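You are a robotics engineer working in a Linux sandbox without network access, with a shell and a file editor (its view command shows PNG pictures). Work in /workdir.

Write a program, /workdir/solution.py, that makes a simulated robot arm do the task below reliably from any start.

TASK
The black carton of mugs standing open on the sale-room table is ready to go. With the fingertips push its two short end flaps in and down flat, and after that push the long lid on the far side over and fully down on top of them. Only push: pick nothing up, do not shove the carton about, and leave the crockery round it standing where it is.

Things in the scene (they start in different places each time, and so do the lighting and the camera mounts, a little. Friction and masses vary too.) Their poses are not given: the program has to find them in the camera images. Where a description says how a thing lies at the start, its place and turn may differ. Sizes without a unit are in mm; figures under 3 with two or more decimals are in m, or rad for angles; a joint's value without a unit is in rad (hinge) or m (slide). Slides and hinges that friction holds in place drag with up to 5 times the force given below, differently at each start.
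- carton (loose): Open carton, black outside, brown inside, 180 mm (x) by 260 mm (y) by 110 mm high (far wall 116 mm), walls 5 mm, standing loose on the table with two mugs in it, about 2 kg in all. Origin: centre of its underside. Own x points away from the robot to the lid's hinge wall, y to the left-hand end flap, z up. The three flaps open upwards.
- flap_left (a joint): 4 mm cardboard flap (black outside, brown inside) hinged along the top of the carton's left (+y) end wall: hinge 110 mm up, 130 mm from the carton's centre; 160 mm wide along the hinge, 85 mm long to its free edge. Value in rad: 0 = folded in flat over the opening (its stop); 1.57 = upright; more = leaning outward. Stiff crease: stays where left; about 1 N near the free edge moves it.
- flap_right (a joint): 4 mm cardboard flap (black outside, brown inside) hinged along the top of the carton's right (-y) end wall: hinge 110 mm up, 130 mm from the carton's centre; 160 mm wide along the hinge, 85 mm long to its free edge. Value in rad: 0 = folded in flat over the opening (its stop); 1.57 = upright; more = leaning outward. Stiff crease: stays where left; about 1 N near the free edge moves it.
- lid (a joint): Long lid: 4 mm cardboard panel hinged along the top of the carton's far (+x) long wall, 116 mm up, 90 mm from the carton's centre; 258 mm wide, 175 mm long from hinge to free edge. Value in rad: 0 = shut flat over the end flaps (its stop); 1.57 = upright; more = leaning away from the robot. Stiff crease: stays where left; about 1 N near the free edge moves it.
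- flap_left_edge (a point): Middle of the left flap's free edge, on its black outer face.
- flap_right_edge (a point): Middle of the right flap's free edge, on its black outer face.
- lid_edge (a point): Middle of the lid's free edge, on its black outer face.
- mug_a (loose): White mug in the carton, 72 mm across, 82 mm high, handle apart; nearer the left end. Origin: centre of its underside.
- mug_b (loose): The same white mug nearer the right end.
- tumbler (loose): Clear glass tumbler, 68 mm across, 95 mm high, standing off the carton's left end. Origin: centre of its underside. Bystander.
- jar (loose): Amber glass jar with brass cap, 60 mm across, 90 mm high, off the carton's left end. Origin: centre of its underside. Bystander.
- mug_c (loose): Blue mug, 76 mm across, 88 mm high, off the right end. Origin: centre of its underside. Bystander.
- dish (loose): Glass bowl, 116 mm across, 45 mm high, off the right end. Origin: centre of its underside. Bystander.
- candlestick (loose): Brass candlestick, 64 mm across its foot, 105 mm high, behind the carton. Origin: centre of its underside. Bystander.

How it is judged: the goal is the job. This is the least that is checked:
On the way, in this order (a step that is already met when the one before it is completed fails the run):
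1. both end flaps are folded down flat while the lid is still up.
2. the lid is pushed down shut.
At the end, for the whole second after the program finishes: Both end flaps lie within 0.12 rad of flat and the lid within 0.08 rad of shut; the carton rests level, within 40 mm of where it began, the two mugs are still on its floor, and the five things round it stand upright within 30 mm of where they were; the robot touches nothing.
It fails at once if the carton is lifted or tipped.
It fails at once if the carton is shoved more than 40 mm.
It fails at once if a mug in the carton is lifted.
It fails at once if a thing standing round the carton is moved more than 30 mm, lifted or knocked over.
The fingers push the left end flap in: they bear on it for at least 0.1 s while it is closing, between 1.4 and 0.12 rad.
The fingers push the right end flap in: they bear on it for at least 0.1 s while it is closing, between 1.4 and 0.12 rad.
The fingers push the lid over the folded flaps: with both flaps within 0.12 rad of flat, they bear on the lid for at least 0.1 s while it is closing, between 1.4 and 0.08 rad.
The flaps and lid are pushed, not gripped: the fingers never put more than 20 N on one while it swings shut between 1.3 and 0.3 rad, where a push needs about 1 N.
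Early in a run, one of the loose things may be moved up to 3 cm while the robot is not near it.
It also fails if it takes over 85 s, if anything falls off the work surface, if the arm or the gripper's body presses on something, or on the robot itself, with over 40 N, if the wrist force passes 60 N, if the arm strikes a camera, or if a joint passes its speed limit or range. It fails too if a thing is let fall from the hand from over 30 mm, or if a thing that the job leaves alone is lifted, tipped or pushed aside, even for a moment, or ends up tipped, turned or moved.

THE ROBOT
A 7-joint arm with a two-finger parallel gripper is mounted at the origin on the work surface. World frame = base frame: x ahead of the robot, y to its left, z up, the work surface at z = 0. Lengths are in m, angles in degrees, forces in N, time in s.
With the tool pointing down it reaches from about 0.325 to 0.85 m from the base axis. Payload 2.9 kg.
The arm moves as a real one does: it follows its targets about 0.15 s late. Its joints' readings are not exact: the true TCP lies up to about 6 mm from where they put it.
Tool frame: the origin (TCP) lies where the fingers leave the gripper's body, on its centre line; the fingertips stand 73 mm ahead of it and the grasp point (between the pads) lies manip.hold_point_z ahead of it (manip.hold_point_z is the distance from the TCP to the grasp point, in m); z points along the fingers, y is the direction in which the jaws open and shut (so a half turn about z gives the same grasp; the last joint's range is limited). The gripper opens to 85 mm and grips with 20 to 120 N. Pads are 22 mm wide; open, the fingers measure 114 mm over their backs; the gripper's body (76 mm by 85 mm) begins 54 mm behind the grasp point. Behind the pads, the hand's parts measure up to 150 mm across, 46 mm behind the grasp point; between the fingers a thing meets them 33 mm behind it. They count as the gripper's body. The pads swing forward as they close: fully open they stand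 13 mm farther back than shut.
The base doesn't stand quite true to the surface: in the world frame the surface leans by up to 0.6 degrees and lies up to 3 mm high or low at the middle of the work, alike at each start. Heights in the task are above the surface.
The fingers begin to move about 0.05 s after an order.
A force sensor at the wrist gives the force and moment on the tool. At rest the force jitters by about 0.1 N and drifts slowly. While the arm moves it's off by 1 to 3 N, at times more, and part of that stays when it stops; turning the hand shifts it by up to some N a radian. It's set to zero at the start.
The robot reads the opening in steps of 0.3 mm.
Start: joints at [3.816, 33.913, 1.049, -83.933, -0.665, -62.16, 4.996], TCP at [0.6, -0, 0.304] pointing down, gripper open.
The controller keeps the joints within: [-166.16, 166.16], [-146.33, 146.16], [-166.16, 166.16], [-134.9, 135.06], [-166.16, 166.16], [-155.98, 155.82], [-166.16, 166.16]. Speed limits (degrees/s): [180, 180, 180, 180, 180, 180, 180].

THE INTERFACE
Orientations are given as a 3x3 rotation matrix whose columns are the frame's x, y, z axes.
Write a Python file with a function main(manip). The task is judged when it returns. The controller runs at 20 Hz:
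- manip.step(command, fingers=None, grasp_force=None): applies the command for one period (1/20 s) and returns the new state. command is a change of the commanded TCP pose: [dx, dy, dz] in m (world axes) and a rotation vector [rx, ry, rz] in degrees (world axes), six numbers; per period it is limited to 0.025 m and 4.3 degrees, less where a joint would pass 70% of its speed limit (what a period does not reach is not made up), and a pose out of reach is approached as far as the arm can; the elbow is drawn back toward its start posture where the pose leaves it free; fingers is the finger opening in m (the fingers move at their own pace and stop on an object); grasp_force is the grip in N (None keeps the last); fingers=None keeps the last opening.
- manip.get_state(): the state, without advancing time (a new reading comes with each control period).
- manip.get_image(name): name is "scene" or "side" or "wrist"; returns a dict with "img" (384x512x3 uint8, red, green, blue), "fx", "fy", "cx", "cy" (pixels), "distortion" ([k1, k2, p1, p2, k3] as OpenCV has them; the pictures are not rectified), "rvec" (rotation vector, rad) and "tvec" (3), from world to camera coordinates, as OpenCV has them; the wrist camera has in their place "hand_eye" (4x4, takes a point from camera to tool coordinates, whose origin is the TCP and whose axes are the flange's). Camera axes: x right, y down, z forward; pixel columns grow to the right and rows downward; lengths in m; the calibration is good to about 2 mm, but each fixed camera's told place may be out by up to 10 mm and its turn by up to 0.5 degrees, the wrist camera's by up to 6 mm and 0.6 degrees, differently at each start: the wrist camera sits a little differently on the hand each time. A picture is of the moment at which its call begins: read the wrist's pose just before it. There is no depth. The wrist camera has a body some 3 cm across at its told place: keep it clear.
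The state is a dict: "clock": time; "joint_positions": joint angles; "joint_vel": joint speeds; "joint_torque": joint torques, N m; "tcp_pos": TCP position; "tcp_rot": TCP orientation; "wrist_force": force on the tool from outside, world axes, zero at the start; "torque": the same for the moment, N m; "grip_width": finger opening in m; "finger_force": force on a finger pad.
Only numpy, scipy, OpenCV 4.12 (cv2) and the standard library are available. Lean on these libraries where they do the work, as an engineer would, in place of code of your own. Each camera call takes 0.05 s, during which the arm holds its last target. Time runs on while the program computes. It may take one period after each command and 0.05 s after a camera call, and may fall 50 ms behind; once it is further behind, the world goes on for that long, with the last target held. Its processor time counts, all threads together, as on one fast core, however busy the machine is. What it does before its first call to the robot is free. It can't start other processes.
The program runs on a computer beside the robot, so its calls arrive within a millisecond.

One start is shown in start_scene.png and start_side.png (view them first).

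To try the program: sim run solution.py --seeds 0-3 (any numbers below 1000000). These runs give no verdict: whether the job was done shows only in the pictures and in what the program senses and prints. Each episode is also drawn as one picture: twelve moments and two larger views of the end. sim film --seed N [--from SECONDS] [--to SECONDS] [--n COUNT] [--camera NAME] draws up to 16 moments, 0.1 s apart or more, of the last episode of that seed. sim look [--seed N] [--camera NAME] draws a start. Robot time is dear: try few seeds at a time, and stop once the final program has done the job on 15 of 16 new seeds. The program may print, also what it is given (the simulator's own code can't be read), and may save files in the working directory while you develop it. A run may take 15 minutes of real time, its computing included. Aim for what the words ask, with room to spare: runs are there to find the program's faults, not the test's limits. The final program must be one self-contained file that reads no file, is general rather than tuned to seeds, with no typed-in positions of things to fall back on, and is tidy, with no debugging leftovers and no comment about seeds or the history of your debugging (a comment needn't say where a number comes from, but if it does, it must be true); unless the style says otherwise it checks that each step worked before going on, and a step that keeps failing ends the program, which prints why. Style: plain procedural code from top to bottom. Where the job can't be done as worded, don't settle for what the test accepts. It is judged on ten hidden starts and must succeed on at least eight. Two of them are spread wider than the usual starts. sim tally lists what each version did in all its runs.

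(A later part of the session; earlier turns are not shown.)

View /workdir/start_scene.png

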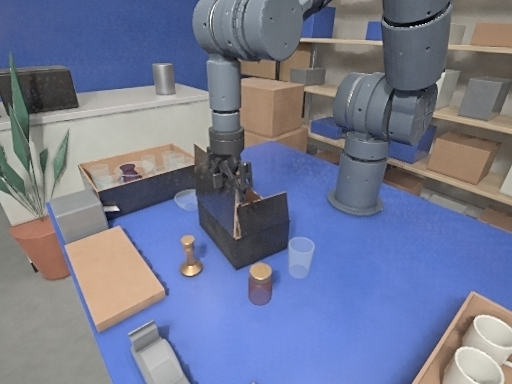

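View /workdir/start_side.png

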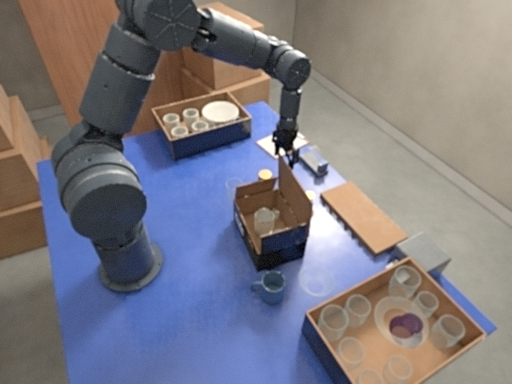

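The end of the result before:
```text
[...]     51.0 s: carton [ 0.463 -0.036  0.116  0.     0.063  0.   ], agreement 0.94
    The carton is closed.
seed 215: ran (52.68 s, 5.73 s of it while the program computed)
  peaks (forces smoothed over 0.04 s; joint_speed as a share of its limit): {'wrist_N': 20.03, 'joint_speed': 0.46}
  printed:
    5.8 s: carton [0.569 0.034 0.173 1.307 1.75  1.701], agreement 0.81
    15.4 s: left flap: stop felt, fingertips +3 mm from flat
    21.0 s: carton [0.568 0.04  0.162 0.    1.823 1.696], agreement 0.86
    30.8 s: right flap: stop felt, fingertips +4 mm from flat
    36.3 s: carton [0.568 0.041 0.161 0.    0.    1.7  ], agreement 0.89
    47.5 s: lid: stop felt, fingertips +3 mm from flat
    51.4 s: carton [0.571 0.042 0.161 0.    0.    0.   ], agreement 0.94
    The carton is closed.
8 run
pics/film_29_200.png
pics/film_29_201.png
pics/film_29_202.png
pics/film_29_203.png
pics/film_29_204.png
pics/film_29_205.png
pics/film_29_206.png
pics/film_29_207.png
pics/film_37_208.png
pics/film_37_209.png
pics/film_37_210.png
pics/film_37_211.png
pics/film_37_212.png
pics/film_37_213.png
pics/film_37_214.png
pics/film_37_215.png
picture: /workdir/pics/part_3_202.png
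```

```bash
cd /workdir; python3 - <<'E'
import cv2,glob,numpy as np
fs=sorted(glob.glob('pics/film_*_2[01][0-9].png'),key=lambda f:f[-7:]); T=[]
for f in fs:
    im=cv2.imread(f); z=lambda a:cv2.resize(a,(300,240),interpolation=cv2.INTER_CUBIC)
    a=z(im[75:215,60:235]); b=z(im[525:665,960:1135]); c=z(im[675+130:675+370,600+170:600+470])
    cv2.putText(a,f[-7:-4],(4,20),0,.7,(0,255,255),2); T.append(np.hstack([a,b,c]))
for k in(0,1): cv2.imwrite(f'e{k}.png',np.vstack([np.hstack(T[8*k+2*i:8*k+2*i+2]) for i in range(4)]))
E
```

View /workdir/e0.png

View /workdir/e1.png

View /workdir/pics/part_3_202.png

```bash
cd /workdir; cat solution.py; sim tally
```

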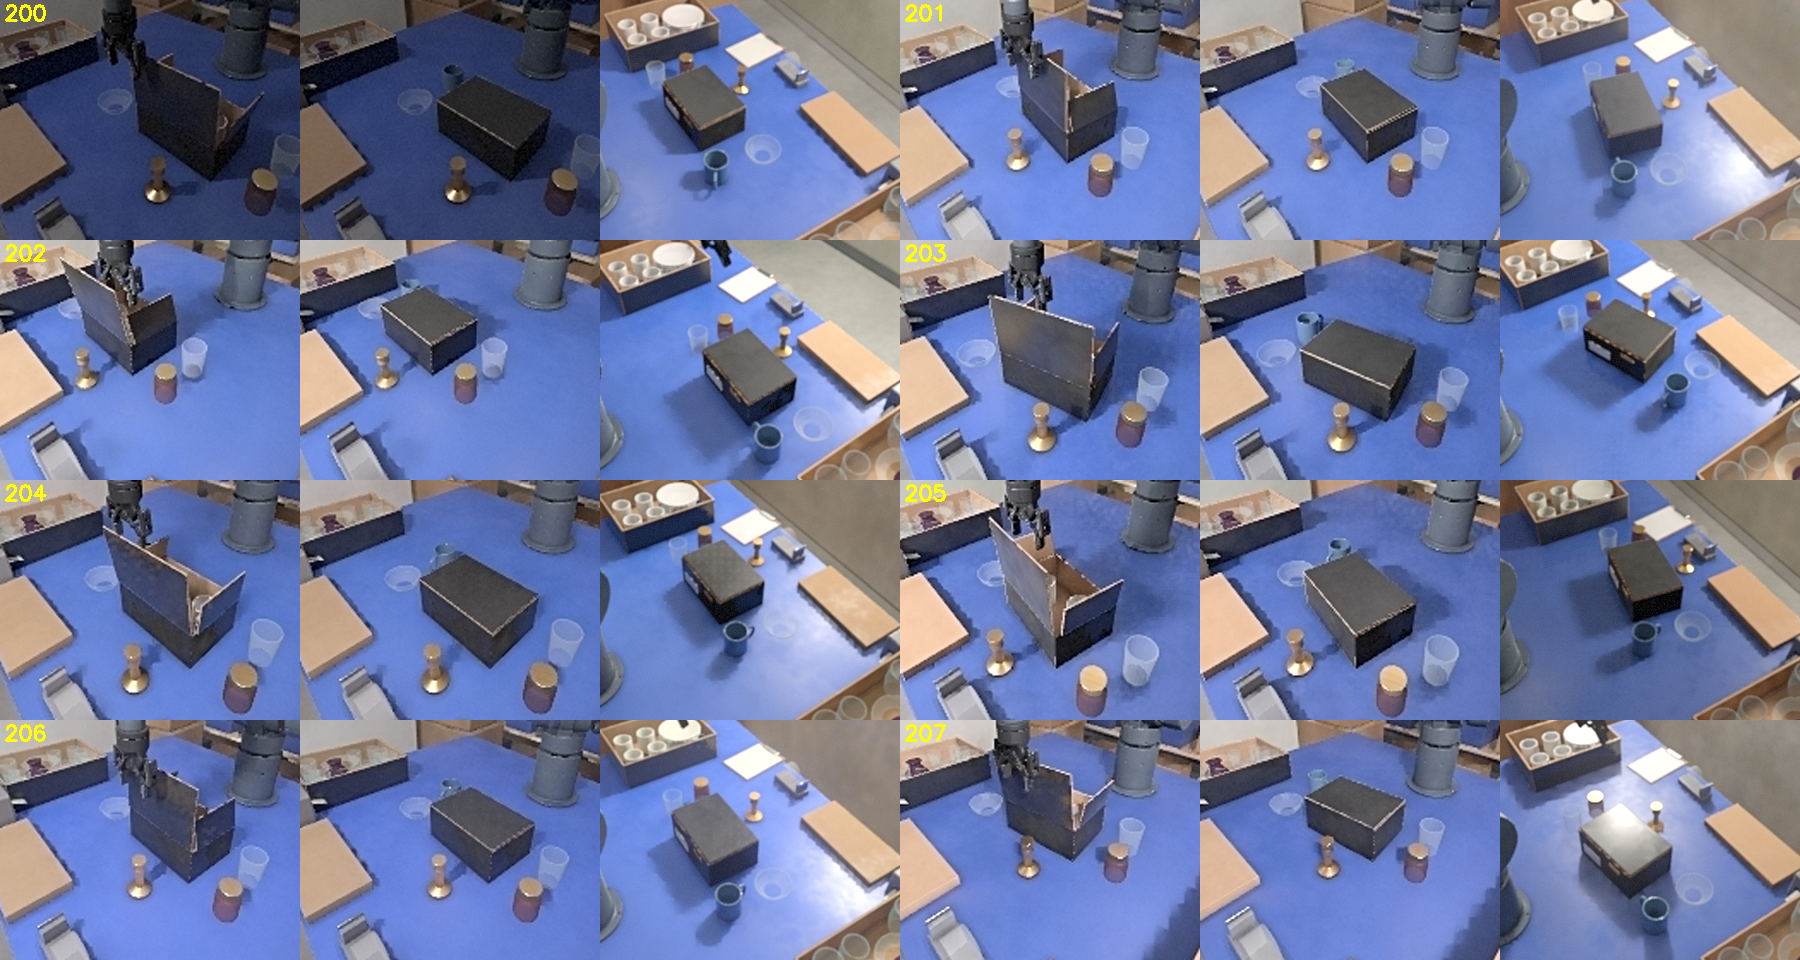

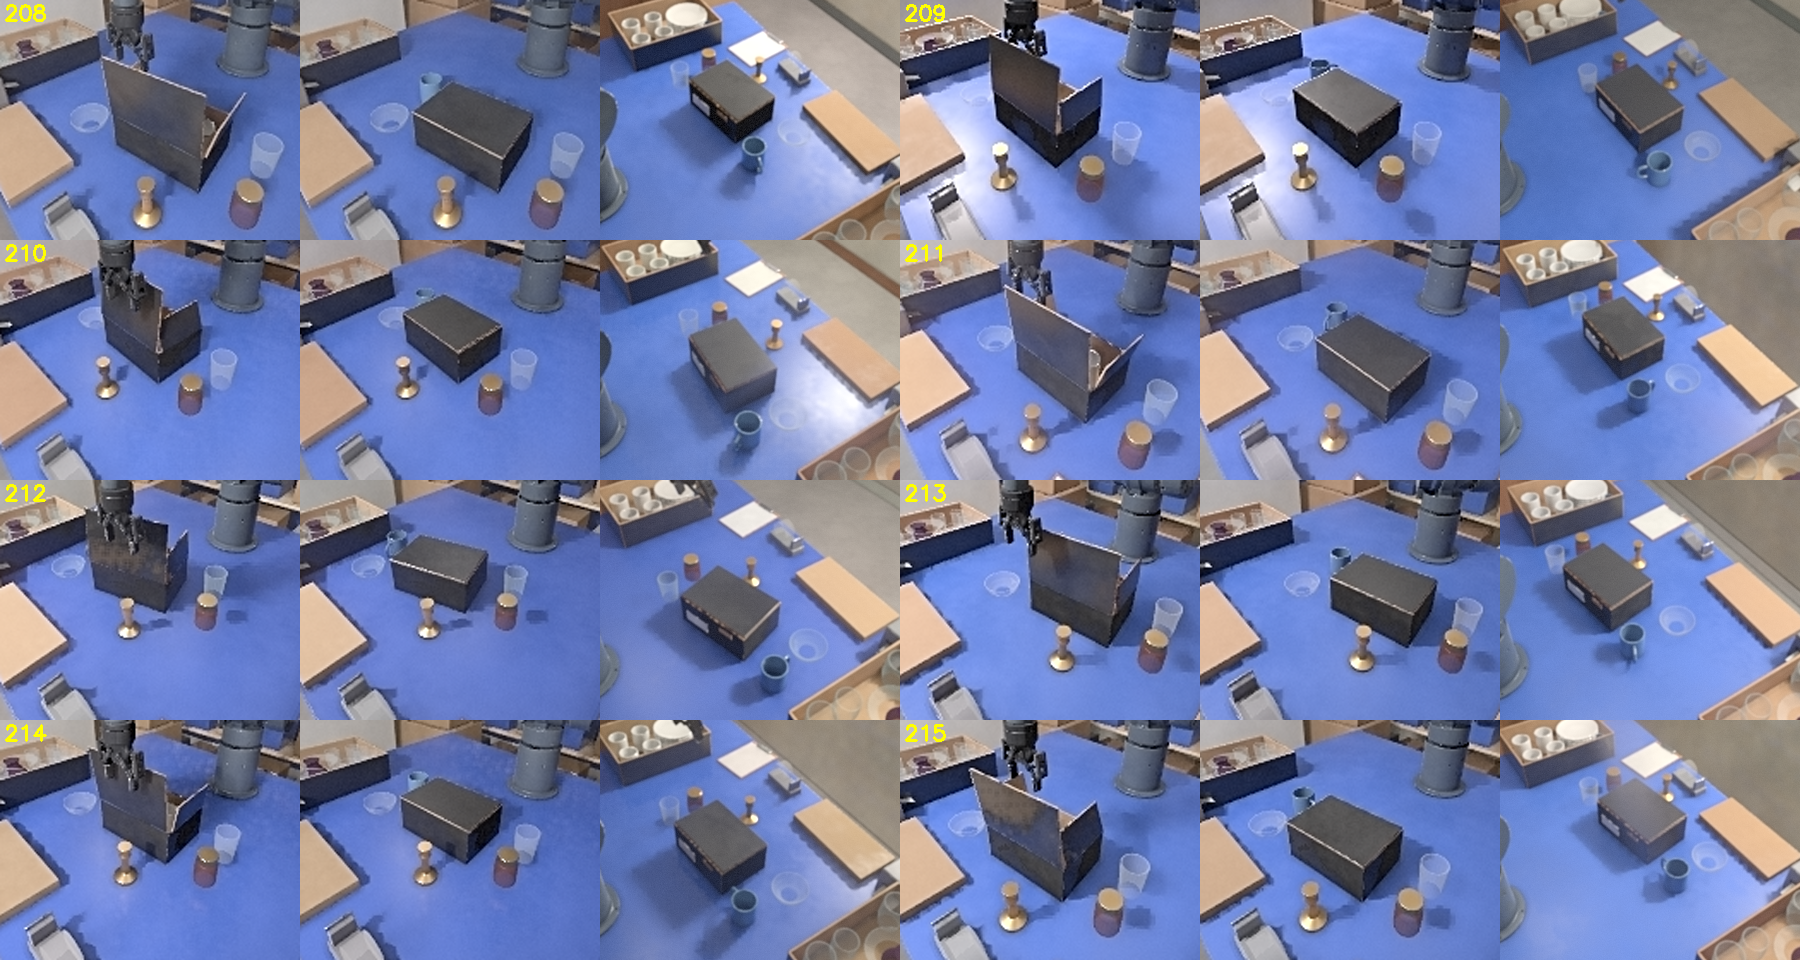

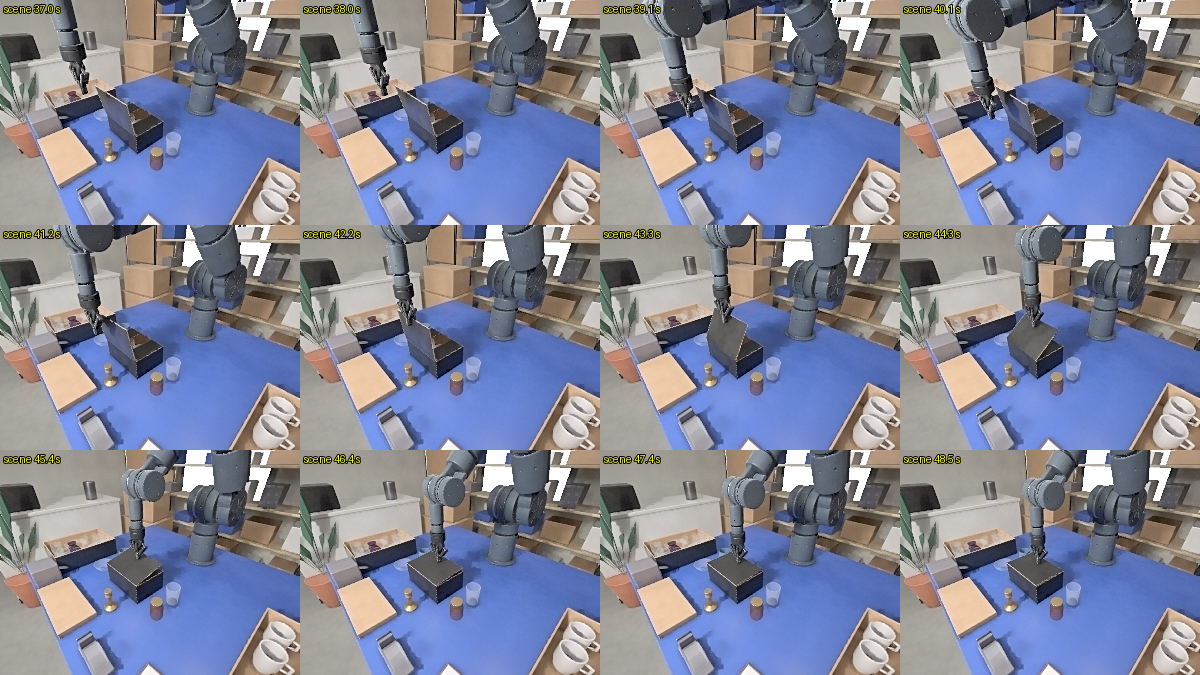

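```text
"""Close the carton: push both end flaps flat, then push the lid down on them.

The carton's pose and its three hinge angles are found by drawing a brown and
black model of it into the camera pictures and maximising the agreement. Each
panel is pushed round its hinge with the shut fingertips until the wrist force
shows its stop, and is then checked with the wrist camera.

A carton estimate is the vector [x, y, yaw, left flap, right flap, lid].
"""
import itertools

import cv2
import numpy as np
from scipy.optimize import minimize
from scipy.spatial.transform import Rotation

PERIOD = 0.05
UP = np.array([0.0, 0.0, 1.0])
TOOL_DOWN = np.diag([1.0, -1.0, -1.0])

# The carton, in its own frame. "inward" leads from the hinge across the opening.
# "radii" are the fingertips' distances from the hinge at the start and end of a push:
# sliding towards the hinge makes their friction hold the carton down.
HALF_X, HALF_Y, HEIGHT, THICKNESS = 0.090, 0.130, 0.110, 0.004
LEFT = dict(name="left flap", index=3, hinge=np.array([0.0, HALF_Y, HEIGHT]),
            inward=np.array([0.0, -1.0, 0.0]), width=0.160, length=0.085, radii=(0.068, 0.060))
RIGHT = dict(name="right flap", index=4, hinge=np.array([0.0, -HALF_Y, HEIGHT]),
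             inward=np.array([0.0, 1.0, 0.0]), width=0.160, length=0.085, radii=(0.068, 0.060))
LID = dict(name="lid", index=5, hinge=np.array([HALF_X, 0.0, 0.116]),
           inward=np.array([-1.0, 0.0, 0.0]), width=0.258, length=0.175, radii=(0.157, 0.132))
PANELS = (LEFT, RIGHT, LID)

# Drawing: a box's corners, and its faces in the order -a, +a, -b, +b, -c, +c.
CORNERS = np.array(list(itertools.product((-1.0, 1.0), repeat=3)))
FACES = np.array([[0, 1, 3, 2], [4, 5, 7, 6], [0, 1, 5, 4], [2, 3, 7, 6], [0, 2, 6, 4], [1, 3, 7, 5]])
BROWN, BLACK = (1.0, 0.0), (0.0, 1.0)
BODY_COLOURS = (BLACK,) * 5 + (BROWN,)
FAR_RIM_COLOURS = (BROWN, BLACK) + (BROWN,) * 4
PANEL_COLOURS = (BROWN,) * 5 + (BLACK,)

# Looking.
LOOK_CAMERA_AT = np.array([-0.06, 0.0, 0.68])   # in the carton's frame
LOOK_TILT = np.radians(20)
FINGER_ROW = 260        # the open fingers show below this row of the wrist picture
MIN_AGREEMENT = 0.4     # a perfect match scores 1, a chance one 0 or less
MOVED_LIMIT = 0.010     # a carton that has moved farther is measured again
LOOKS_SHUT = 0.35       # rad; finer than this is left to touch

# Pushing.
OPEN, SHUT = 0.085, 0.0
TIP_LENGTH, TIP_HALF_WIDTH = 0.073, 0.011
TRAVEL_HEIGHT = 0.34    # fingertips clear of the upright lid
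LID_CLEARANCE = 0.115   # from the hand's axis to the lid while a flap is pushed
STAND_OFF = 0.040       # behind the panel on the way down
WIDEST_START = 2.7      # rad; keeps the fingertips above the crockery
PRESS_FROM = 0.014      # the last part of a push goes straight down from this height
HEIGHT_TOLERANCE = 0.014
ARRIVAL_TOLERANCE = 0.015
BUMP_FORCE = 7.0        # on the way down, where nothing should be touched
STOP_FORCE = 12.0       # more than the stiffest crease drags
JAM_FORCE = 16.0        # while a panel swings
ATTEMPTS = 3
LAST_PUSH_START = 67.0  # s


class Failure(Exception):
    """A step that cannot be completed."""


# ---------------------------------------------------------------- seeing

def yaw_matrix(yaw):
    c, s = np.cos(yaw), np.sin(yaw)
    return np.array([[c, -s, 0.0], [s, c, 0.0], [0.0, 0.0, 1.0]])


def to_world(carton, points):
    return np.asarray(points) @ yaw_matrix(carton[2]).T + [carton[0], carton[1], 0.0]


def panel_axes(panel, angle):
    """Unit vectors from the hinge to the free edge, and out of the black face."""
    c, s = np.cos(angle), np.sin(angle)
    return c * panel["inward"] + s * UP, c * UP - s * panel["inward"]


def colour_evidence(img):
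    """Per pixel, how well brown and how well black fits it: 1 for that colour, -1 for the table."""
    red, green, blue = cv2.split(cv2.GaussianBlur(img.astype(np.float32), (0, 0), 0.7) + 4.0)
    warmth = np.log(red / blue)
    table_level = np.median(blue[warmth <= np.percentile(warmth, 25)])
    # Brown is told by red against green, which the blue table's reflection hardly changes.
    brown = np.clip((np.log(red / green) - 0.025) / 0.07, 0, 1)
    # The glossy black looks anything from grey to navy: less blue or darker than the table.
    carton = np.clip(0.5 + 5.0 * (warmth + 0.42) + 2.5 * np.log(0.55 * table_level / blue), brown, 1)
    table = 1 - carton
    black = carton - brown
    return np.dstack([brown - table - black / 2, black - table - brown / 2]).astype(np.float32)


def take_view(manip, name, scale):
    """A rectified, scaled picture of colour evidence, with its camera's pose."""
    state = manip.get_state()
    shot = manip.get_image(name)
    evidence = colour_evidence(shot["img"])
    if name == "wrist":
        evidence[FINGER_ROW:] = 0.0
        hand_eye = np.asarray(shot["hand_eye"])
        rot = state["tcp_rot"] @ hand_eye[:3, :3]
        eye = state["tcp_pos"] + state["tcp_rot"] @ hand_eye[:3, 3]
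    else:
        rot = Rotation.from_rotvec(np.ravel(shot["rvec"])).as_matrix().T
        eye = -rot @ np.ravel(shot["tvec"])
    matrix = np.array([[shot["fx"], 0, shot["cx"]], [0, shot["fy"], shot["cy"]], [0, 0, 1.0]])
    evidence = cv2.undistort(evidence, matrix, np.asarray(shot["distortion"], float))
    evidence = cv2.resize(evidence, None, fx=scale, fy=scale, interpolation=cv2.INTER_AREA)
    shrink = np.array([[scale, 0, (scale - 1) / 2], [0, scale, (scale - 1) / 2], [0, 0, 1]])
    return dict(evidence=evidence, eye=eye, projection=shrink @ matrix @ rot.T)


def draw_carton(view, carton):
    """The model as this view would see it: one channel for brown, one for black."""
    turn = yaw_matrix(carton[2])
    eye = (view["eye"] - [carton[0], carton[1], 0.0]) @ turn
    projection = view["projection"] @ turn

    order = [RIGHT, LEFT] if eye[1] > 0 else [LEFT, RIGHT]
    behind_lid = (eye - LID["hinge"]) @ panel_axes(LID, carton[LID["index"]])[1] > 0
    order = order + [LID] if behind_lid else [LID] + order
    boxes = [(UP * HEIGHT / 2, np.diag([HALF_X, HALF_Y, HEIGHT / 2]), BODY_COLOURS),
             (LID["hinge"] - THICKNESS * UP, np.diag([THICKNESS / 2, HALF_Y, THICKNESS]), FAR_RIM_COLOURS)]
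    for panel in order:
        along, outward = panel_axes(panel, carton[panel["index"]])
        half_axes = np.array([along * panel["length"], panel["inward"][[1, 0, 2]] * panel["width"],
                              outward * THICKNESS]) / 2
        boxes.append((panel["hinge"] + half_axes[0] + half_axes[2], half_axes, PANEL_COLOURS))

    canvas = np.zeros_like(view["evidence"])
    for centre, half_axes, colours in boxes:
        rays = (centre - eye + CORNERS @ half_axes) @ projection.T
        pixels = np.rint(16 * rays[:, :2] / rays[:, 2:]).astype(np.int32)
        for axis, side in enumerate(half_axes @ (eye - centre) / (half_axes ** 2).sum(axis=1)):
            if abs(side) > 1:
                face = 2 * axis + int(side > 0)
                cv2.fillConvexPoly(canvas, pixels[FACES[face]], colours[face], cv2.LINE_8, 4)
    return canvas


def mismatch(carton, views):
    return -sum(float(np.vdot(draw_carton(view, carton), view["evidence"])) for view in views)


def agreement(carton, views):
    area = sum(np.vdot(draw_carton(view, carton), view["evidence"] != 0) for view in views)
    return -mismatch(carton, views) / max(float(area), 1.0)


def refine(carton, views, panels):
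    """Fit the pose and the given panels' angles, each angle searched over its whole range."""
    carton = np.array(carton, float)
    free = [0, 1, 2] + [panel["index"] for panel in panels]
    steps = np.array([0.015, 0.015, 0.1] + [0.15] * len(panels))

    def cost(values, indices):
        trial = carton.copy()
        trial[indices] = values
        return mismatch(trial, views)

    for size in (1.0, -0.7, 0.5, -0.3):
        simplex = carton[free] + size * np.vstack([np.zeros(len(free)), np.diag(steps)])
        carton[free] = minimize(cost, carton[free], args=(free,), method="Nelder-Mead",
                                options=dict(initial_simplex=simplex, xatol=1e-3, fatol=np.inf, maxfev=300)).x
        for index in free[3:]:
            angles = np.append(np.arange(0.0, 2.6, 0.05), np.clip(carton[index], 0.0, 2.6))
            carton[index] = min(angles, key=lambda angle: cost(angle, index))
    return carton


def best_fit(starts, views, panels):
    return min((refine(start, views, panels) for start in starts), key=lambda carton: mismatch(carton, views))


def fixed_views(manip, scale):
    return [take_view(manip, name, scale) for name in ("scene", "side")]


def find_carton(manip):
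    """Search the area in front of the robot with the two fixed cameras."""
    views = fixed_views(manip, 0.5)
    upright = [np.pi / 2] * 3
    grid = itertools.product(np.arange(0.28, 0.73, 0.04), np.arange(-0.36, 0.37, 0.04),
                             np.radians(np.arange(-60, 61, 20)))
    starts = sorted((np.r_[pose, upright] for pose in grid), key=lambda carton: mismatch(carton, views))
    return best_fit(starts[:3], views, PANELS)


def look(manip, carton, panels):
    """Measure the carton from above with the wrist camera. Also returns the fixed views of that moment."""
    camera_offset = np.asarray(manip.get_image("wrist")["hand_eye"])[:3, 3]
    for _ in range(ATTEMPTS):
        rot = yaw_matrix(carton[2]) @ Rotation.from_euler("y", -LOOK_TILT).as_matrix() @ TOOL_DOWN
        move(manip, to_world(carton, LOOK_CAMERA_AT) - rot @ camera_offset, rot, OPEN)
        fixed, wrist = fixed_views(manip, 1.0), [take_view(manip, "wrist", 1.0)]
        # The fixed cameras give a second starting guess, in case the carton has been moved.
        previous, carton = carton, best_fit([carton, refine(carton, fixed, panels)], wrist, panels)
        score = agreement(carton, wrist)
        print(f"{manip.get_state()['clock']:.1f} s: carton {np.round(carton, 3)}, agreement {score:.2f}")
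        well_aimed = np.linalg.norm(carton[:2] - previous[:2]) < 0.025
        if score > MIN_AGREEMENT and well_aimed:
            return carton, fixed
    raise Failure("the wrist camera's picture does not match the carton")


def distance_moved(manip, carton, earlier_views):
    """How far the fixed cameras say the carton has moved; their mounts' errors cancel."""
    before, now = (refine(carton, views, []) for views in (earlier_views, fixed_views(manip, 1.0)))
    return np.linalg.norm(now[:2] - before[:2])


# ---------------------------------------------------------------- moving

def hold(manip, periods):
    for _ in range(periods):
        manip.step(np.zeros(6))


def eased(count):
    """Fractions of the way, from 0 to 1, that start and stop gently."""
    return 0.5 - 0.5 * np.cos(np.linspace(0.0, np.pi, count + 1))


def pose_error(manip, pos, rot):
    state = manip.get_state()
    return pos - state["tcp_pos"], Rotation.from_matrix(rot @ state["tcp_rot"].T).as_rotvec(degrees=True)


def move(manip, pos, rot, fingers=None):
    """Take the TCP through free space in a straight line, and let it settle."""
    shift, turn = pose_error(manip, pos, rot)
    for _ in range(ATTEMPTS):
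        count = int(max(np.linalg.norm(shift) / 0.011, np.linalg.norm(turn) / 2.4, 8)) + 1
        for share in np.diff(eased(count)):
            manip.step(share * np.r_[shift, turn], fingers=fingers)
        hold(manip, 7)
        shift, turn = pose_error(manip, pos, rot)
        if np.linalg.norm(shift) < ARRIVAL_TOLERANCE and np.linalg.norm(turn) < 3.0:
            return
    raise Failure(f"the arm does not reach {np.round(pos, 3)}")


def rise(manip):
    """Lift the fingertips straight up to travelling height, gently at first."""
    for step in np.linspace(0.0003, 0.003, 10):
        manip.step([0.0, 0.0, step, 0.0, 0.0, 0.0])
    hold(manip, 3)
    state = manip.get_state()
    pos = np.array(state["tcp_pos"])
    pos[2] = max(pos[2], TRAVEL_HEIGHT + TIP_LENGTH)
    move(manip, pos, state["tcp_rot"])


def wrist_force(manip):
    return np.array(manip.get_state()["wrist_force"])


def follow(manip, path, rest_force, limit):
    """Step along a path that starts where the hand is. False if the force limit stops it."""
    for shift in np.diff(path, axis=0):
        manip.step(np.r_[shift, 0.0, 0.0, 0.0])
        if np.linalg.norm(wrist_force(manip) - rest_force) > limit:
            return False
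    return True


def press_to_stop(manip, lowest, rest_force):
    """Creep down until the force rises clearly above the crease's drag. False if it never does."""
    for _ in range(120):
        state = manip.step([0.0, 0.0, -0.00035, 0.0, 0.0, 0.0])
        if (wrist_force(manip) - rest_force)[2] > STOP_FORCE:
            return True
        if state["tcp_pos"][2] < lowest:
            break
    return False


def push_path(carton, panel):
    """TCP positions that carry the fingertips' leading edge round the hinge, from behind the panel."""
    first, last = panel["radii"]
    hinge = panel["hinge"].copy()
    if panel is not LID:
        lid_x = HALF_X - LID["length"] * max(np.cos(carton[LID["index"]]), 0.0)
        hinge[0] = max(lid_x - LID_CLEARANCE, 0.02 - panel["width"] / 2)
    # A panel that leans outward meets the upright fingers with its free edge first.
    angle = carton[panel["index"]]
    edge_angle = np.arccos(np.clip(np.cos(angle) * panel["length"] / first, -0.8, 1.0))
    start = min(max(angle, edge_angle) + STAND_OFF / first, WIDEST_START)
    end = np.arcsin(PRESS_FROM / last)

    shares = eased(int((start - end) * first / 0.0028) + 8)
    points = []
    for share in shares:
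        along, outward = panel_axes(panel, start + share * (end - start))
        leading_edge = hinge + (first + share * (last - first)) * along + THICKNESS * outward
        points.append(leading_edge - TIP_HALF_WIDTH * panel["inward"] + TIP_LENGTH * UP)
    return to_world(carton, points)


def push(manip, carton, earlier_views, panel):
    """Push one panel down and withdraw upward. True if its stop was felt at the height of flat."""
    path = push_path(carton, panel)
    yaw = carton[2]
    if panel is not LID:
        # Push with the hand's narrow side, turning the way that spares the last joint.
        yaw -= np.copysign(np.pi / 2, yaw - np.arctan2(carton[1], carton[0]))
    move(manip, np.r_[path[0, :2], TRAVEL_HEIGHT + TIP_LENGTH], yaw_matrix(yaw) @ TOOL_DOWN, SHUT)
    moved = distance_moved(manip, carton, earlier_views)
    if moved > MOVED_LIMIT:
        print(f"The carton has moved {1000 * moved:.0f} mm since it was measured.")
        return False

    above = np.array(manip.get_state()["tcp_pos"])
    descent = above + np.outer(eased(int(np.linalg.norm(path[0] - above) / 0.005) + 12), path[0] - above)
    flat = panel["hinge"][2] + THICKNESS + TIP_LENGTH
    outcome = "met something on the way down"
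    if follow(manip, descent, wrist_force(manip), BUMP_FORCE):
        hold(manip, 4)
        rest_force = wrist_force(manip)
        outcome = "jammed while swinging"
        if follow(manip, path, rest_force, JAM_FORCE):
            outcome = "stop felt" if press_to_stop(manip, flat - HEIGHT_TOLERANCE, rest_force) else "no stop felt"
    state = manip.get_state()
    gap = state["tcp_pos"][2] - flat
    print(f"{state['clock']:.1f} s: {panel['name']}: {outcome}, fingertips {1000 * gap:+.0f} mm from flat")
    rise(manip)
    return outcome == "stop felt" and gap < HEIGHT_TOLERANCE


# ---------------------------------------------------------------- the job

def close_panel(manip, carton, views, panel):
    """Push a panel until it is both felt and seen to be shut. Returns the result of the last look."""
    for _ in range(ATTEMPTS):
        if manip.get_state()["clock"] > LAST_PUSH_START:
            raise Failure(f"no time is left to push the {panel['name']}")
        felt_shut = push(manip, carton, views, panel)
        if felt_shut:
            carton[panel["index"]] = 0.0
        carton, views = look(manip, carton, [LID] if panel is LID else PANELS)
        if felt_shut and carton[panel["index"]] < LOOKS_SHUT:
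            return carton, views
    raise Failure(f"the {panel['name']} is not shut after {ATTEMPTS} pushes")


def main(manip):
    try:
        rise(manip)
        carton, views = look(manip, find_carton(manip), PANELS)
        for panel in PANELS:
            carton, views = close_panel(manip, carton, views, panel)
        print("The carton is closed.")
    except Failure as failure:
        print(f"Stopped: {failure}.")
version 1, cap.py: 1 runs, on seeds 3; peak wrist force 2 N, highest fall 0 mm, largest shift of a thing to be left alone 0 mm
version 2, dev.py: 2 runs, on seeds 3-4; peak wrist force 24 N, highest fall 0 mm, largest shift of a thing to be left alone 0 mm
version 3, dev.py: 4 runs, on seeds 3,6,17,22; peak wrist force 22 N, highest fall 0 mm, largest shift of a thing to be left alone 0 mm
version 4, dev.py: 4 runs, on seeds 9,12,21-22; peak wrist force 24 N, highest fall 0 mm, largest shift of a thing to be left alone 0 mm
version 5, dev_fault.py: 1 runs, on seeds 1; peak wrist force 24 N, highest fall 0 mm, largest shift of a thing to be left alone 0 mm
version 6, solution.py: 8 runs, on seeds 100-107; peak wrist force 26 N, highest fall 0 mm, largest shift of a thing to be left alone 0 mm
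version 7, dev.py: 1 runs, on seeds 104; peak wrist force 24 N, highest fall 0 mm, largest shift of a thing to be left alone 0 mm
version 8, solution.py as it stands: 16 runs, on seeds 200-215; peak wrist force 25 N, highest fall 0 mm, largest shift of a thing to be left alone 2 mm
```

```bash
cd /workdir; sim tally solution.py; python3 - <<'E'
import cv2,glob,numpy as np
fs=sorted(glob.glob('pics/film_*_2[01][0-9].png'),key=lambda f:f[-7:]); T=[]
for f in fs:
    im=cv2.imread(f).astype(np.float32)
    a=im[75:215,60:235]; b=im[525:665,960:1135]; b=b*np.median(a)/np.median(b)
    d=cv2.resize(np.clip(128+2.5*(a-b),0,255).astype(np.uint8),(437,350),interpolation=cv2.INTER_CUBIC)
    cv2.putText(d,f[-7:-4],(4,20),0,.7,(0,255,255),2); T.append(d)
cv2.imwrite('m.png',np.vstack([np.hstack(T[4*i:4*i+4]) for i in range(4)]))
E
```

View /workdir/m.png

```text
version 1, cap.py: 1 runs, on seeds 3; peak wrist force 2 N, highest fall 0 mm, largest shift of a thing to be left alone 0 mm
version 2, dev.py: 2 runs, on seeds 3-4; peak wrist force 24 N, highest fall 0 mm, largest shift of a thing to be left alone 0 mm
version 3, dev.py: 4 runs, on seeds 3,6,17,22; peak wrist force 22 N, highest fall 0 mm, largest shift of a thing to be left alone 0 mm
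version 4, dev.py: 4 runs, on seeds 9,12,21-22; peak wrist force 24 N, highest fall 0 mm, largest shift of a thing to be left alone 0 mm
version 5, dev_fault.py: 1 runs, on seeds 1; peak wrist force 24 N, highest fall 0 mm, largest shift of a thing to be left alone 0 mm
version 6, solution.py: 8 runs, on seeds 100-107; peak wrist force 26 N, highest fall 0 mm, largest shift of a thing to be left alone 0 mm
version 7, dev.py: 1 runs, on seeds 104; peak wrist force 24 N, highest fall 0 mm, largest shift of a thing to be left alone 0 mm
version 8, solution.py as it stands: 16 runs, on seeds 200-215; peak wrist force 25 N, highest fall 0 mm, largest shift of a thing to be left alone 2 mm
```

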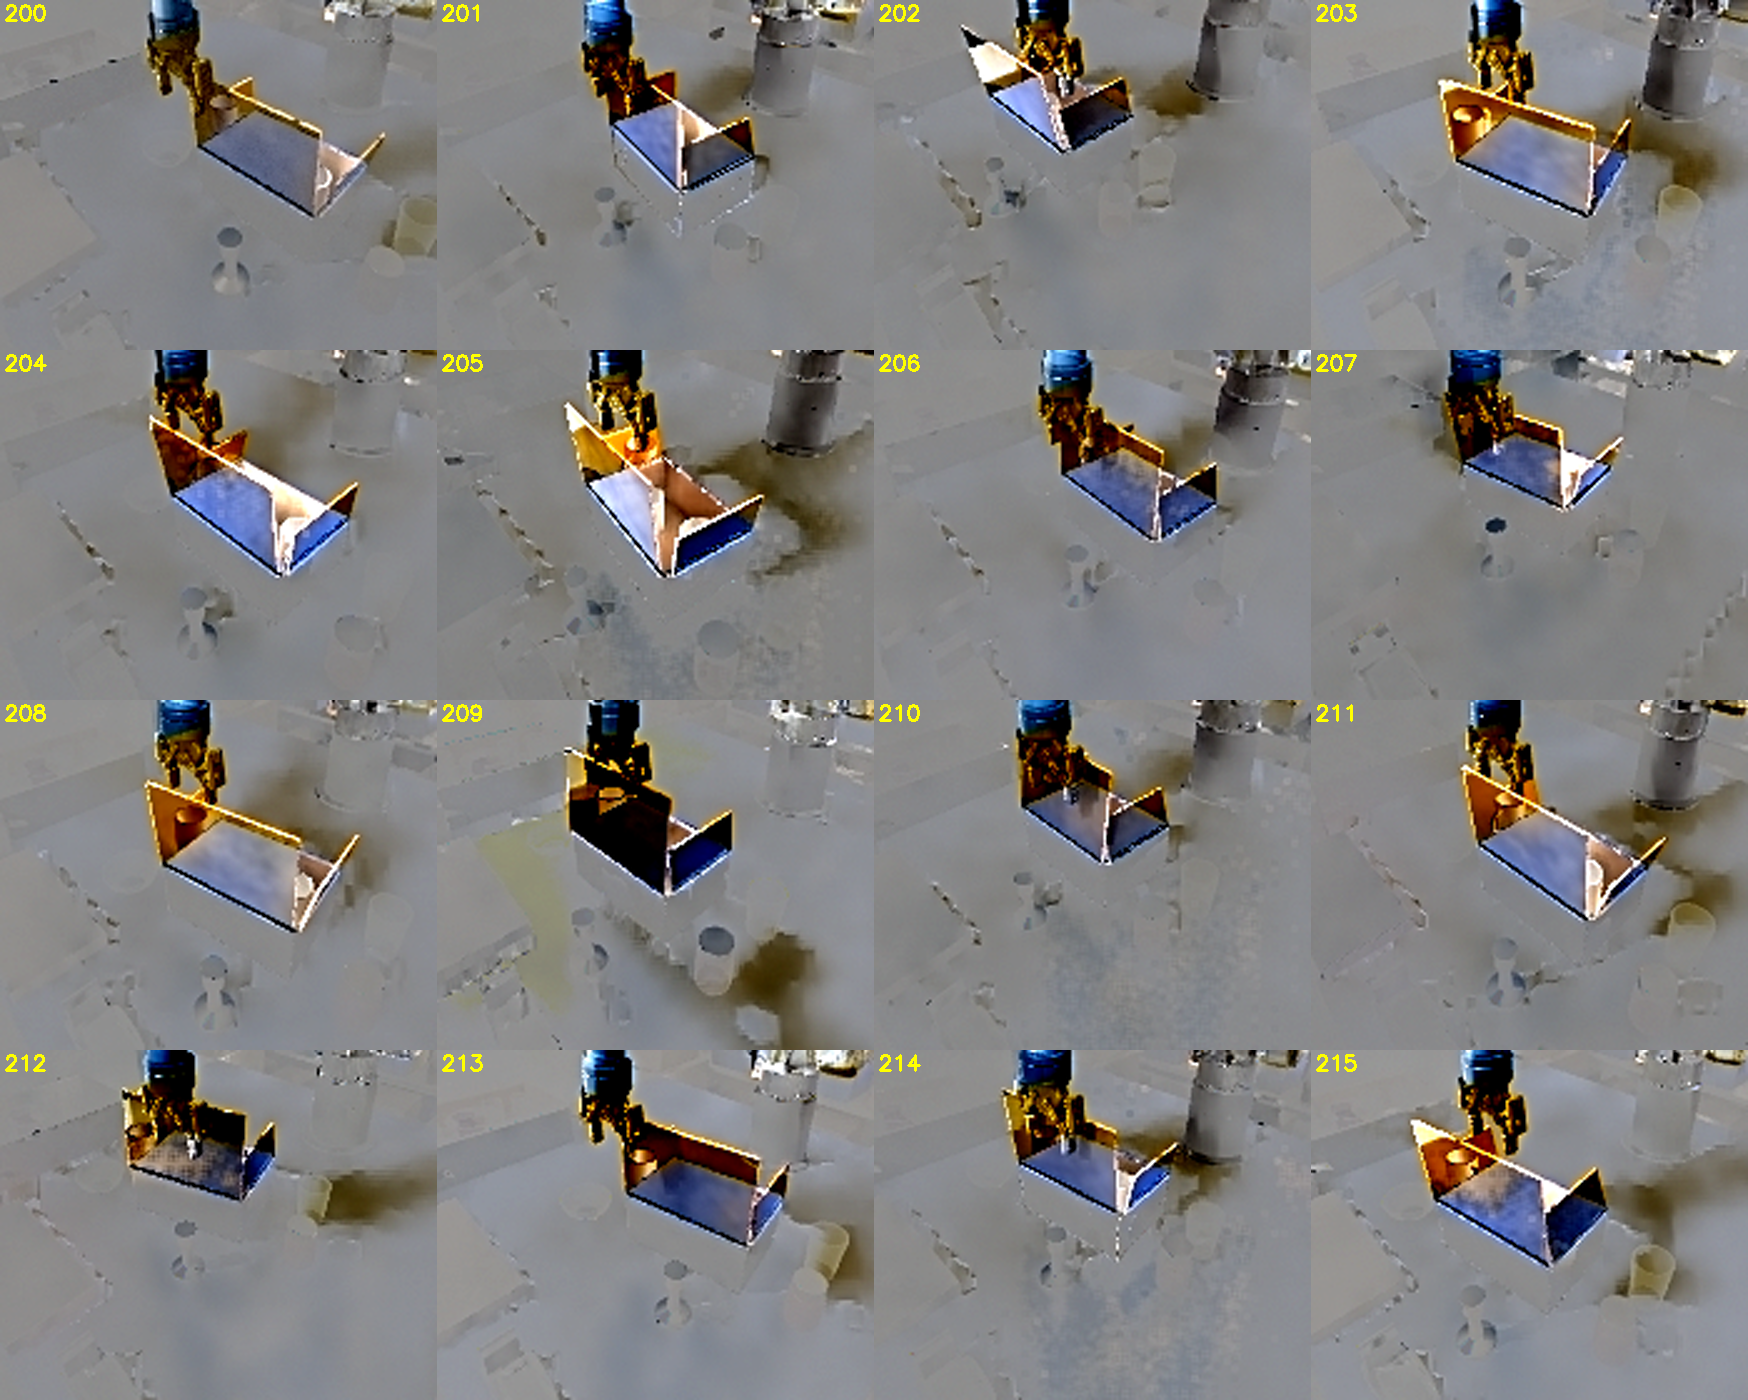

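```bash
cd /workdir; for s in 201 214; do sim film --seed $s --from 5.8 --to 50.6 --n 4 --camera scene; done; python3 - <<'E'
import cv2,glob,numpy as np
rows=[]
for s in(201,214):
    im=cv2.imread(sorted(glob.glob(f'pics/part_*_{s}.png'))[-1]).astype(np.float32); print(im.shape)
    T=[im[450*(i//2):450*(i//2+1),600*(i%2):600*(i%2+1)][170:370,180:400] for i in range(4)]
    rows.append(np.hstack([cv2.resize(np.clip(128+4*(T[i]-T[i+1]*np.median(T[i])/np.median(T[i+1])),0,255).astype(np.uint8),None,fx=2.5,fy=2.5) for i in range(3)]))
cv2.imwrite('m.png',np.vstack(rows))
E
cat solution.py tail.txt > dev.py; sim run dev.py --seeds 214 | head -3; python3 - <<'E'
import pickle,glob,numpy as np,sys
sys.path.insert(0,'/workdir'); import solution as S
np.set_printoptions(precision=1,suppress=True,linewidth=170)
st=pickle.load(open(sorted(glob.glob('/workdir/data/run*'))[-1],'rb'))['st']; c=[.461,-.033,.115]
for s in st[::2]:
    q=(s['tcp_pos']+s['tcp_rot'][:,2]*.073-[c[0],c[1],0])@S.yaw_matrix(c[2]); F=s['wrist_force']@S.yaw_matrix(c[2])
    if s['grip_width']<.02 and np.linalg.norm(F)>3.5 and q[2]<.3 and q[2]>.135: print(round(s['clock'],1),q*1000,F)
E
```

View /workdir/m.png

```text
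picture: /workdir/pics/part_4_201.png
picture: /workdir/pics/part_5_214.png
(900, 1200, 3)
(900, 1200, 3)
seed 214: ran (52.42 s, 5.67 s of it while the program computed)
  peaks (forces smoothed over 0.04 s; joint_speed as a share of its limit): {'wrist_N': 23.03, 'joint_speed': 0.51}
  printed:
9.6 [-22.2 191.8 299.7] [3.8 1.8 0.3]
9.7 [-22.4 191.7 289.3] [ 3.9  2.  -0.2]
9.8 [-22.5 191.7 278.2] [4.1 2.  0.2]
9.9 [-22.6 191.7 266.7] [4.  1.9 0.2]
10.0 [-22.5 191.8 254.9] [ 4.   1.  -0.2]
10.1 [-22.5 191.8 243. ] [4.  1.9 0. ]
10.2 [-22.5 191.9 231.3] [4.2 2.1 0.5]
10.3 [-22.5 192.  219.8] [ 3.3  1.6 -0. ]
10.4 [-22.5 191.9 208.8] [4.3 2.6 0.5]
10.5 [-22.6 191.9 198.6] [ 3.6  2.  -0.5]
10.6 [-22.6 191.8 189.3] [ 3.5  2.  -1.2]
10.7 [-22.6 191.8 181.1] [ 3.2  2.6 -0.1]
10.8 [-22.6 191.8 174. ] [ 3.9  1.7 -0.5]
10.9 [-22.7 191.8 168.1] [ 3.8  1.9 -0.2]
11.0 [-22.7 191.8 163.7] [ 4.   1.9 -0.8]
11.1 [-22.7 191.8 160.7] [ 3.9  2.  -0.4]
11.2 [-22.7 191.7 159.3] [4.  1.8 0. ]
11.3 [-23.2 191.6 158.8] [ 3.9  1.8 -0.2]
11.4 [-23.8 191.3 158.6] [3.6 1.9 0. ]
11.5 [-24.3 191.  158.5] [ 3.9  1.8 -0. ]
11.6 [-24.5 190.2 158.6] [ 4.   1.6 -0.3]
11.7 [-24.7 188.8 158.8] [ 3.9  1.8 -0.4]
11.8 [-23.3 187.9 159.6] [ 4.3  2.  -0.3]
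11.9 [-23.5 186.7 160.8] [4.1 2.1 0. ]
12.0 [-24.7 183.8 162.1] [ 3.6  2.3 -0.3]
12.1 [-23.9 178.8 165.7] [ 3.9  1.8 -0.7]
12.2 [-23.2 173.4 169.5] [3.9 2.1 0.3]
12.3 [-22.8 167.4 172.3] [4.3 2.1 0.1]
12.4 [-22.7 161.1 174.1] [3.6 1.9 0. ]
12.5 [-22.6 155.3 175.1] [1.9 5.1 0.4]
12.6 [-22.3 148.2 175.7] [1.  4.7 0.5]
12.7 [-22.  141.2 175.8] [-0.4  5.8 -0. ]
12.8 [-21.2 134.4 175.9] [ 3.3  5.4 -2.9]
12.9 [-21.1 127.4 175.5] [ 4.7  5.8 -3. ]
13.0 [-21.  120.7 173.6] [ 3.7  5.9 -0.6]
13.1 [-21.1 113.5 169.6] [3.7 2.9 5.6]
13.2 [-21.5 107.7 164. ] [4.9 2.6 4.9]
13.3 [-21.7 102.7 159.3] [4.5 1.9 5.3]
13.4 [-21.8  98.4 154.9] [4.6 1.4 6.1]
13.5 [-21.8  94.8 150.6] [4.4 1.3 6.5]
13.6 [-21.9  91.8 146.3] [ 5.1 -0.2  6. ]
13.7 [-21.9  89.6 142.2] [5.  0.4 5.5]
13.8 [-21.9  88.  138.6] [4.5 0.  5.5]
13.9 [-22.   86.7 135.6] [ 5.2 -0.8  5.4]
17.0 [-25.9  86.7 143.2] [ 3.7  2.2 -1.1]
17.1 [-25.6  86.8 162.8] [ 4.6  1.6 -1.1]
17.2 [-25.1  87.  189.9] [ 4.1  2.3 -1.4]
17.5 [-23.8  87.3 287.3] [ 3.9  2.2 -0.8]
25.0 [ -24.8 -162.2  299.9] [4.1 2.8 0.3]
25.1 [ -25.3 -162.4  287.9] [4.  2.4 0.3]
25.2 [ -25.6 -162.9  276.4] [ 3.9  1.7 -0.5]
25.3 [ -25.9 -163.4  265.1] [ 3.3  2.3 -1. ]
25.4 [ -26.  -163.4  253.6] [3.3 0.9 0.9]
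25.5 [ -25.8 -162.7  242. ] [ 2.9  2.1 -0. ]
25.6 [ -25.8 -162.4  230.8] [ 3.7  1.6 -0.8]
25.7 [ -25.9 -162.2  220.1] [3.7 1.9 0.2]
25.8 [ -26.  -162.1  210.1] [3.8 2.6 0.2]
25.9 [ -26.1 -162.   201.1] [4.  1.5 0. ]
26.0 [ -26.2 -162.   193.2] [3.6 1.7 0.6]
26.1 [ -26.3 -161.9  186.5] [ 3.7  1.8 -0.1]
26.2 [ -26.4 -161.9  181.2] [3.4 1.8 0.1]
26.3 [ -26.4 -161.8  177.4] [3.4 1.4 0.1]
26.4 [ -26.3 -161.6  175. ] [3.6 1.9 0.2]
26.5 [ -26.2 -161.2  174.1] [3.6 1.6 0.1]
26.6 [ -26.1 -160.8  173.6] [3.7 2.  0.1]
26.7 [ -26.1 -160.3  173.1] [ 3.9  1.7 -0.1]
26.8 [ -26.7 -160.3  172.6] [3.9 1.5 0.1]
26.9 [ -27.7 -159.7  171.9] [ 4.1  1.7 -0.1]
27.0 [ -29.3 -158.9  171.1] [ 3.7  2.  -0.2]
27.1 [ -29.4 -156.2  172.3] [3.3 1.6 0.3]
27.2 [ -28.  -151.3  174.2] [3.8 1.8 0.3]
27.3 [ -27.  -145.7  175.4] [3.7 2.1 0.1]
27.4 [ -26.6 -139.6  175.3] [ 4.2  2.1 -0.1]
27.5 [ -26.4 -133.3  174.3] [ 3.9  2.2 -0.5]
27.6 [ -26.4 -127.   172.7] [3.4 1.9 0.2]
27.7 [ -26.5 -121.   170.4] [3.5 1.3 0.7]
27.8 [ -26.4 -115.6  167.9] [3.9 1.3 2. ]
28.1 [ -24.7 -100.2  159.2] [2.8 0.9 2.2]
28.2 [-24.6 -95.6 153.2] [3.7 1.7 2.7]
28.3 [-25.3 -92.1 146.8] [4.9 1.6 2.1]
28.4 [-25.9 -89.4 141.4] [4.6 1.9 1.8]
28.5 [-26.2 -87.5 137. ] [4.5 2.1 2. ]
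31.4 [-29.1 -84.3 136.4] [ 3.4  1.1 -0.9]
31.5 [-28.9 -84.2 152.3] [ 3.2  1.5 -0.9]
31.6 [-28.4 -84.1 176.1] [ 3.6  3.4 -1.1]
31.7 [-27.9 -84.2 206.3] [ 4.3  3.1 -0.8]
31.8 [-27.3 -84.3 239.8] [ 5.9  2.6 -0.1]
31.9 [-26.9 -84.4 273.3] [3.7 1.6 1.2]
```

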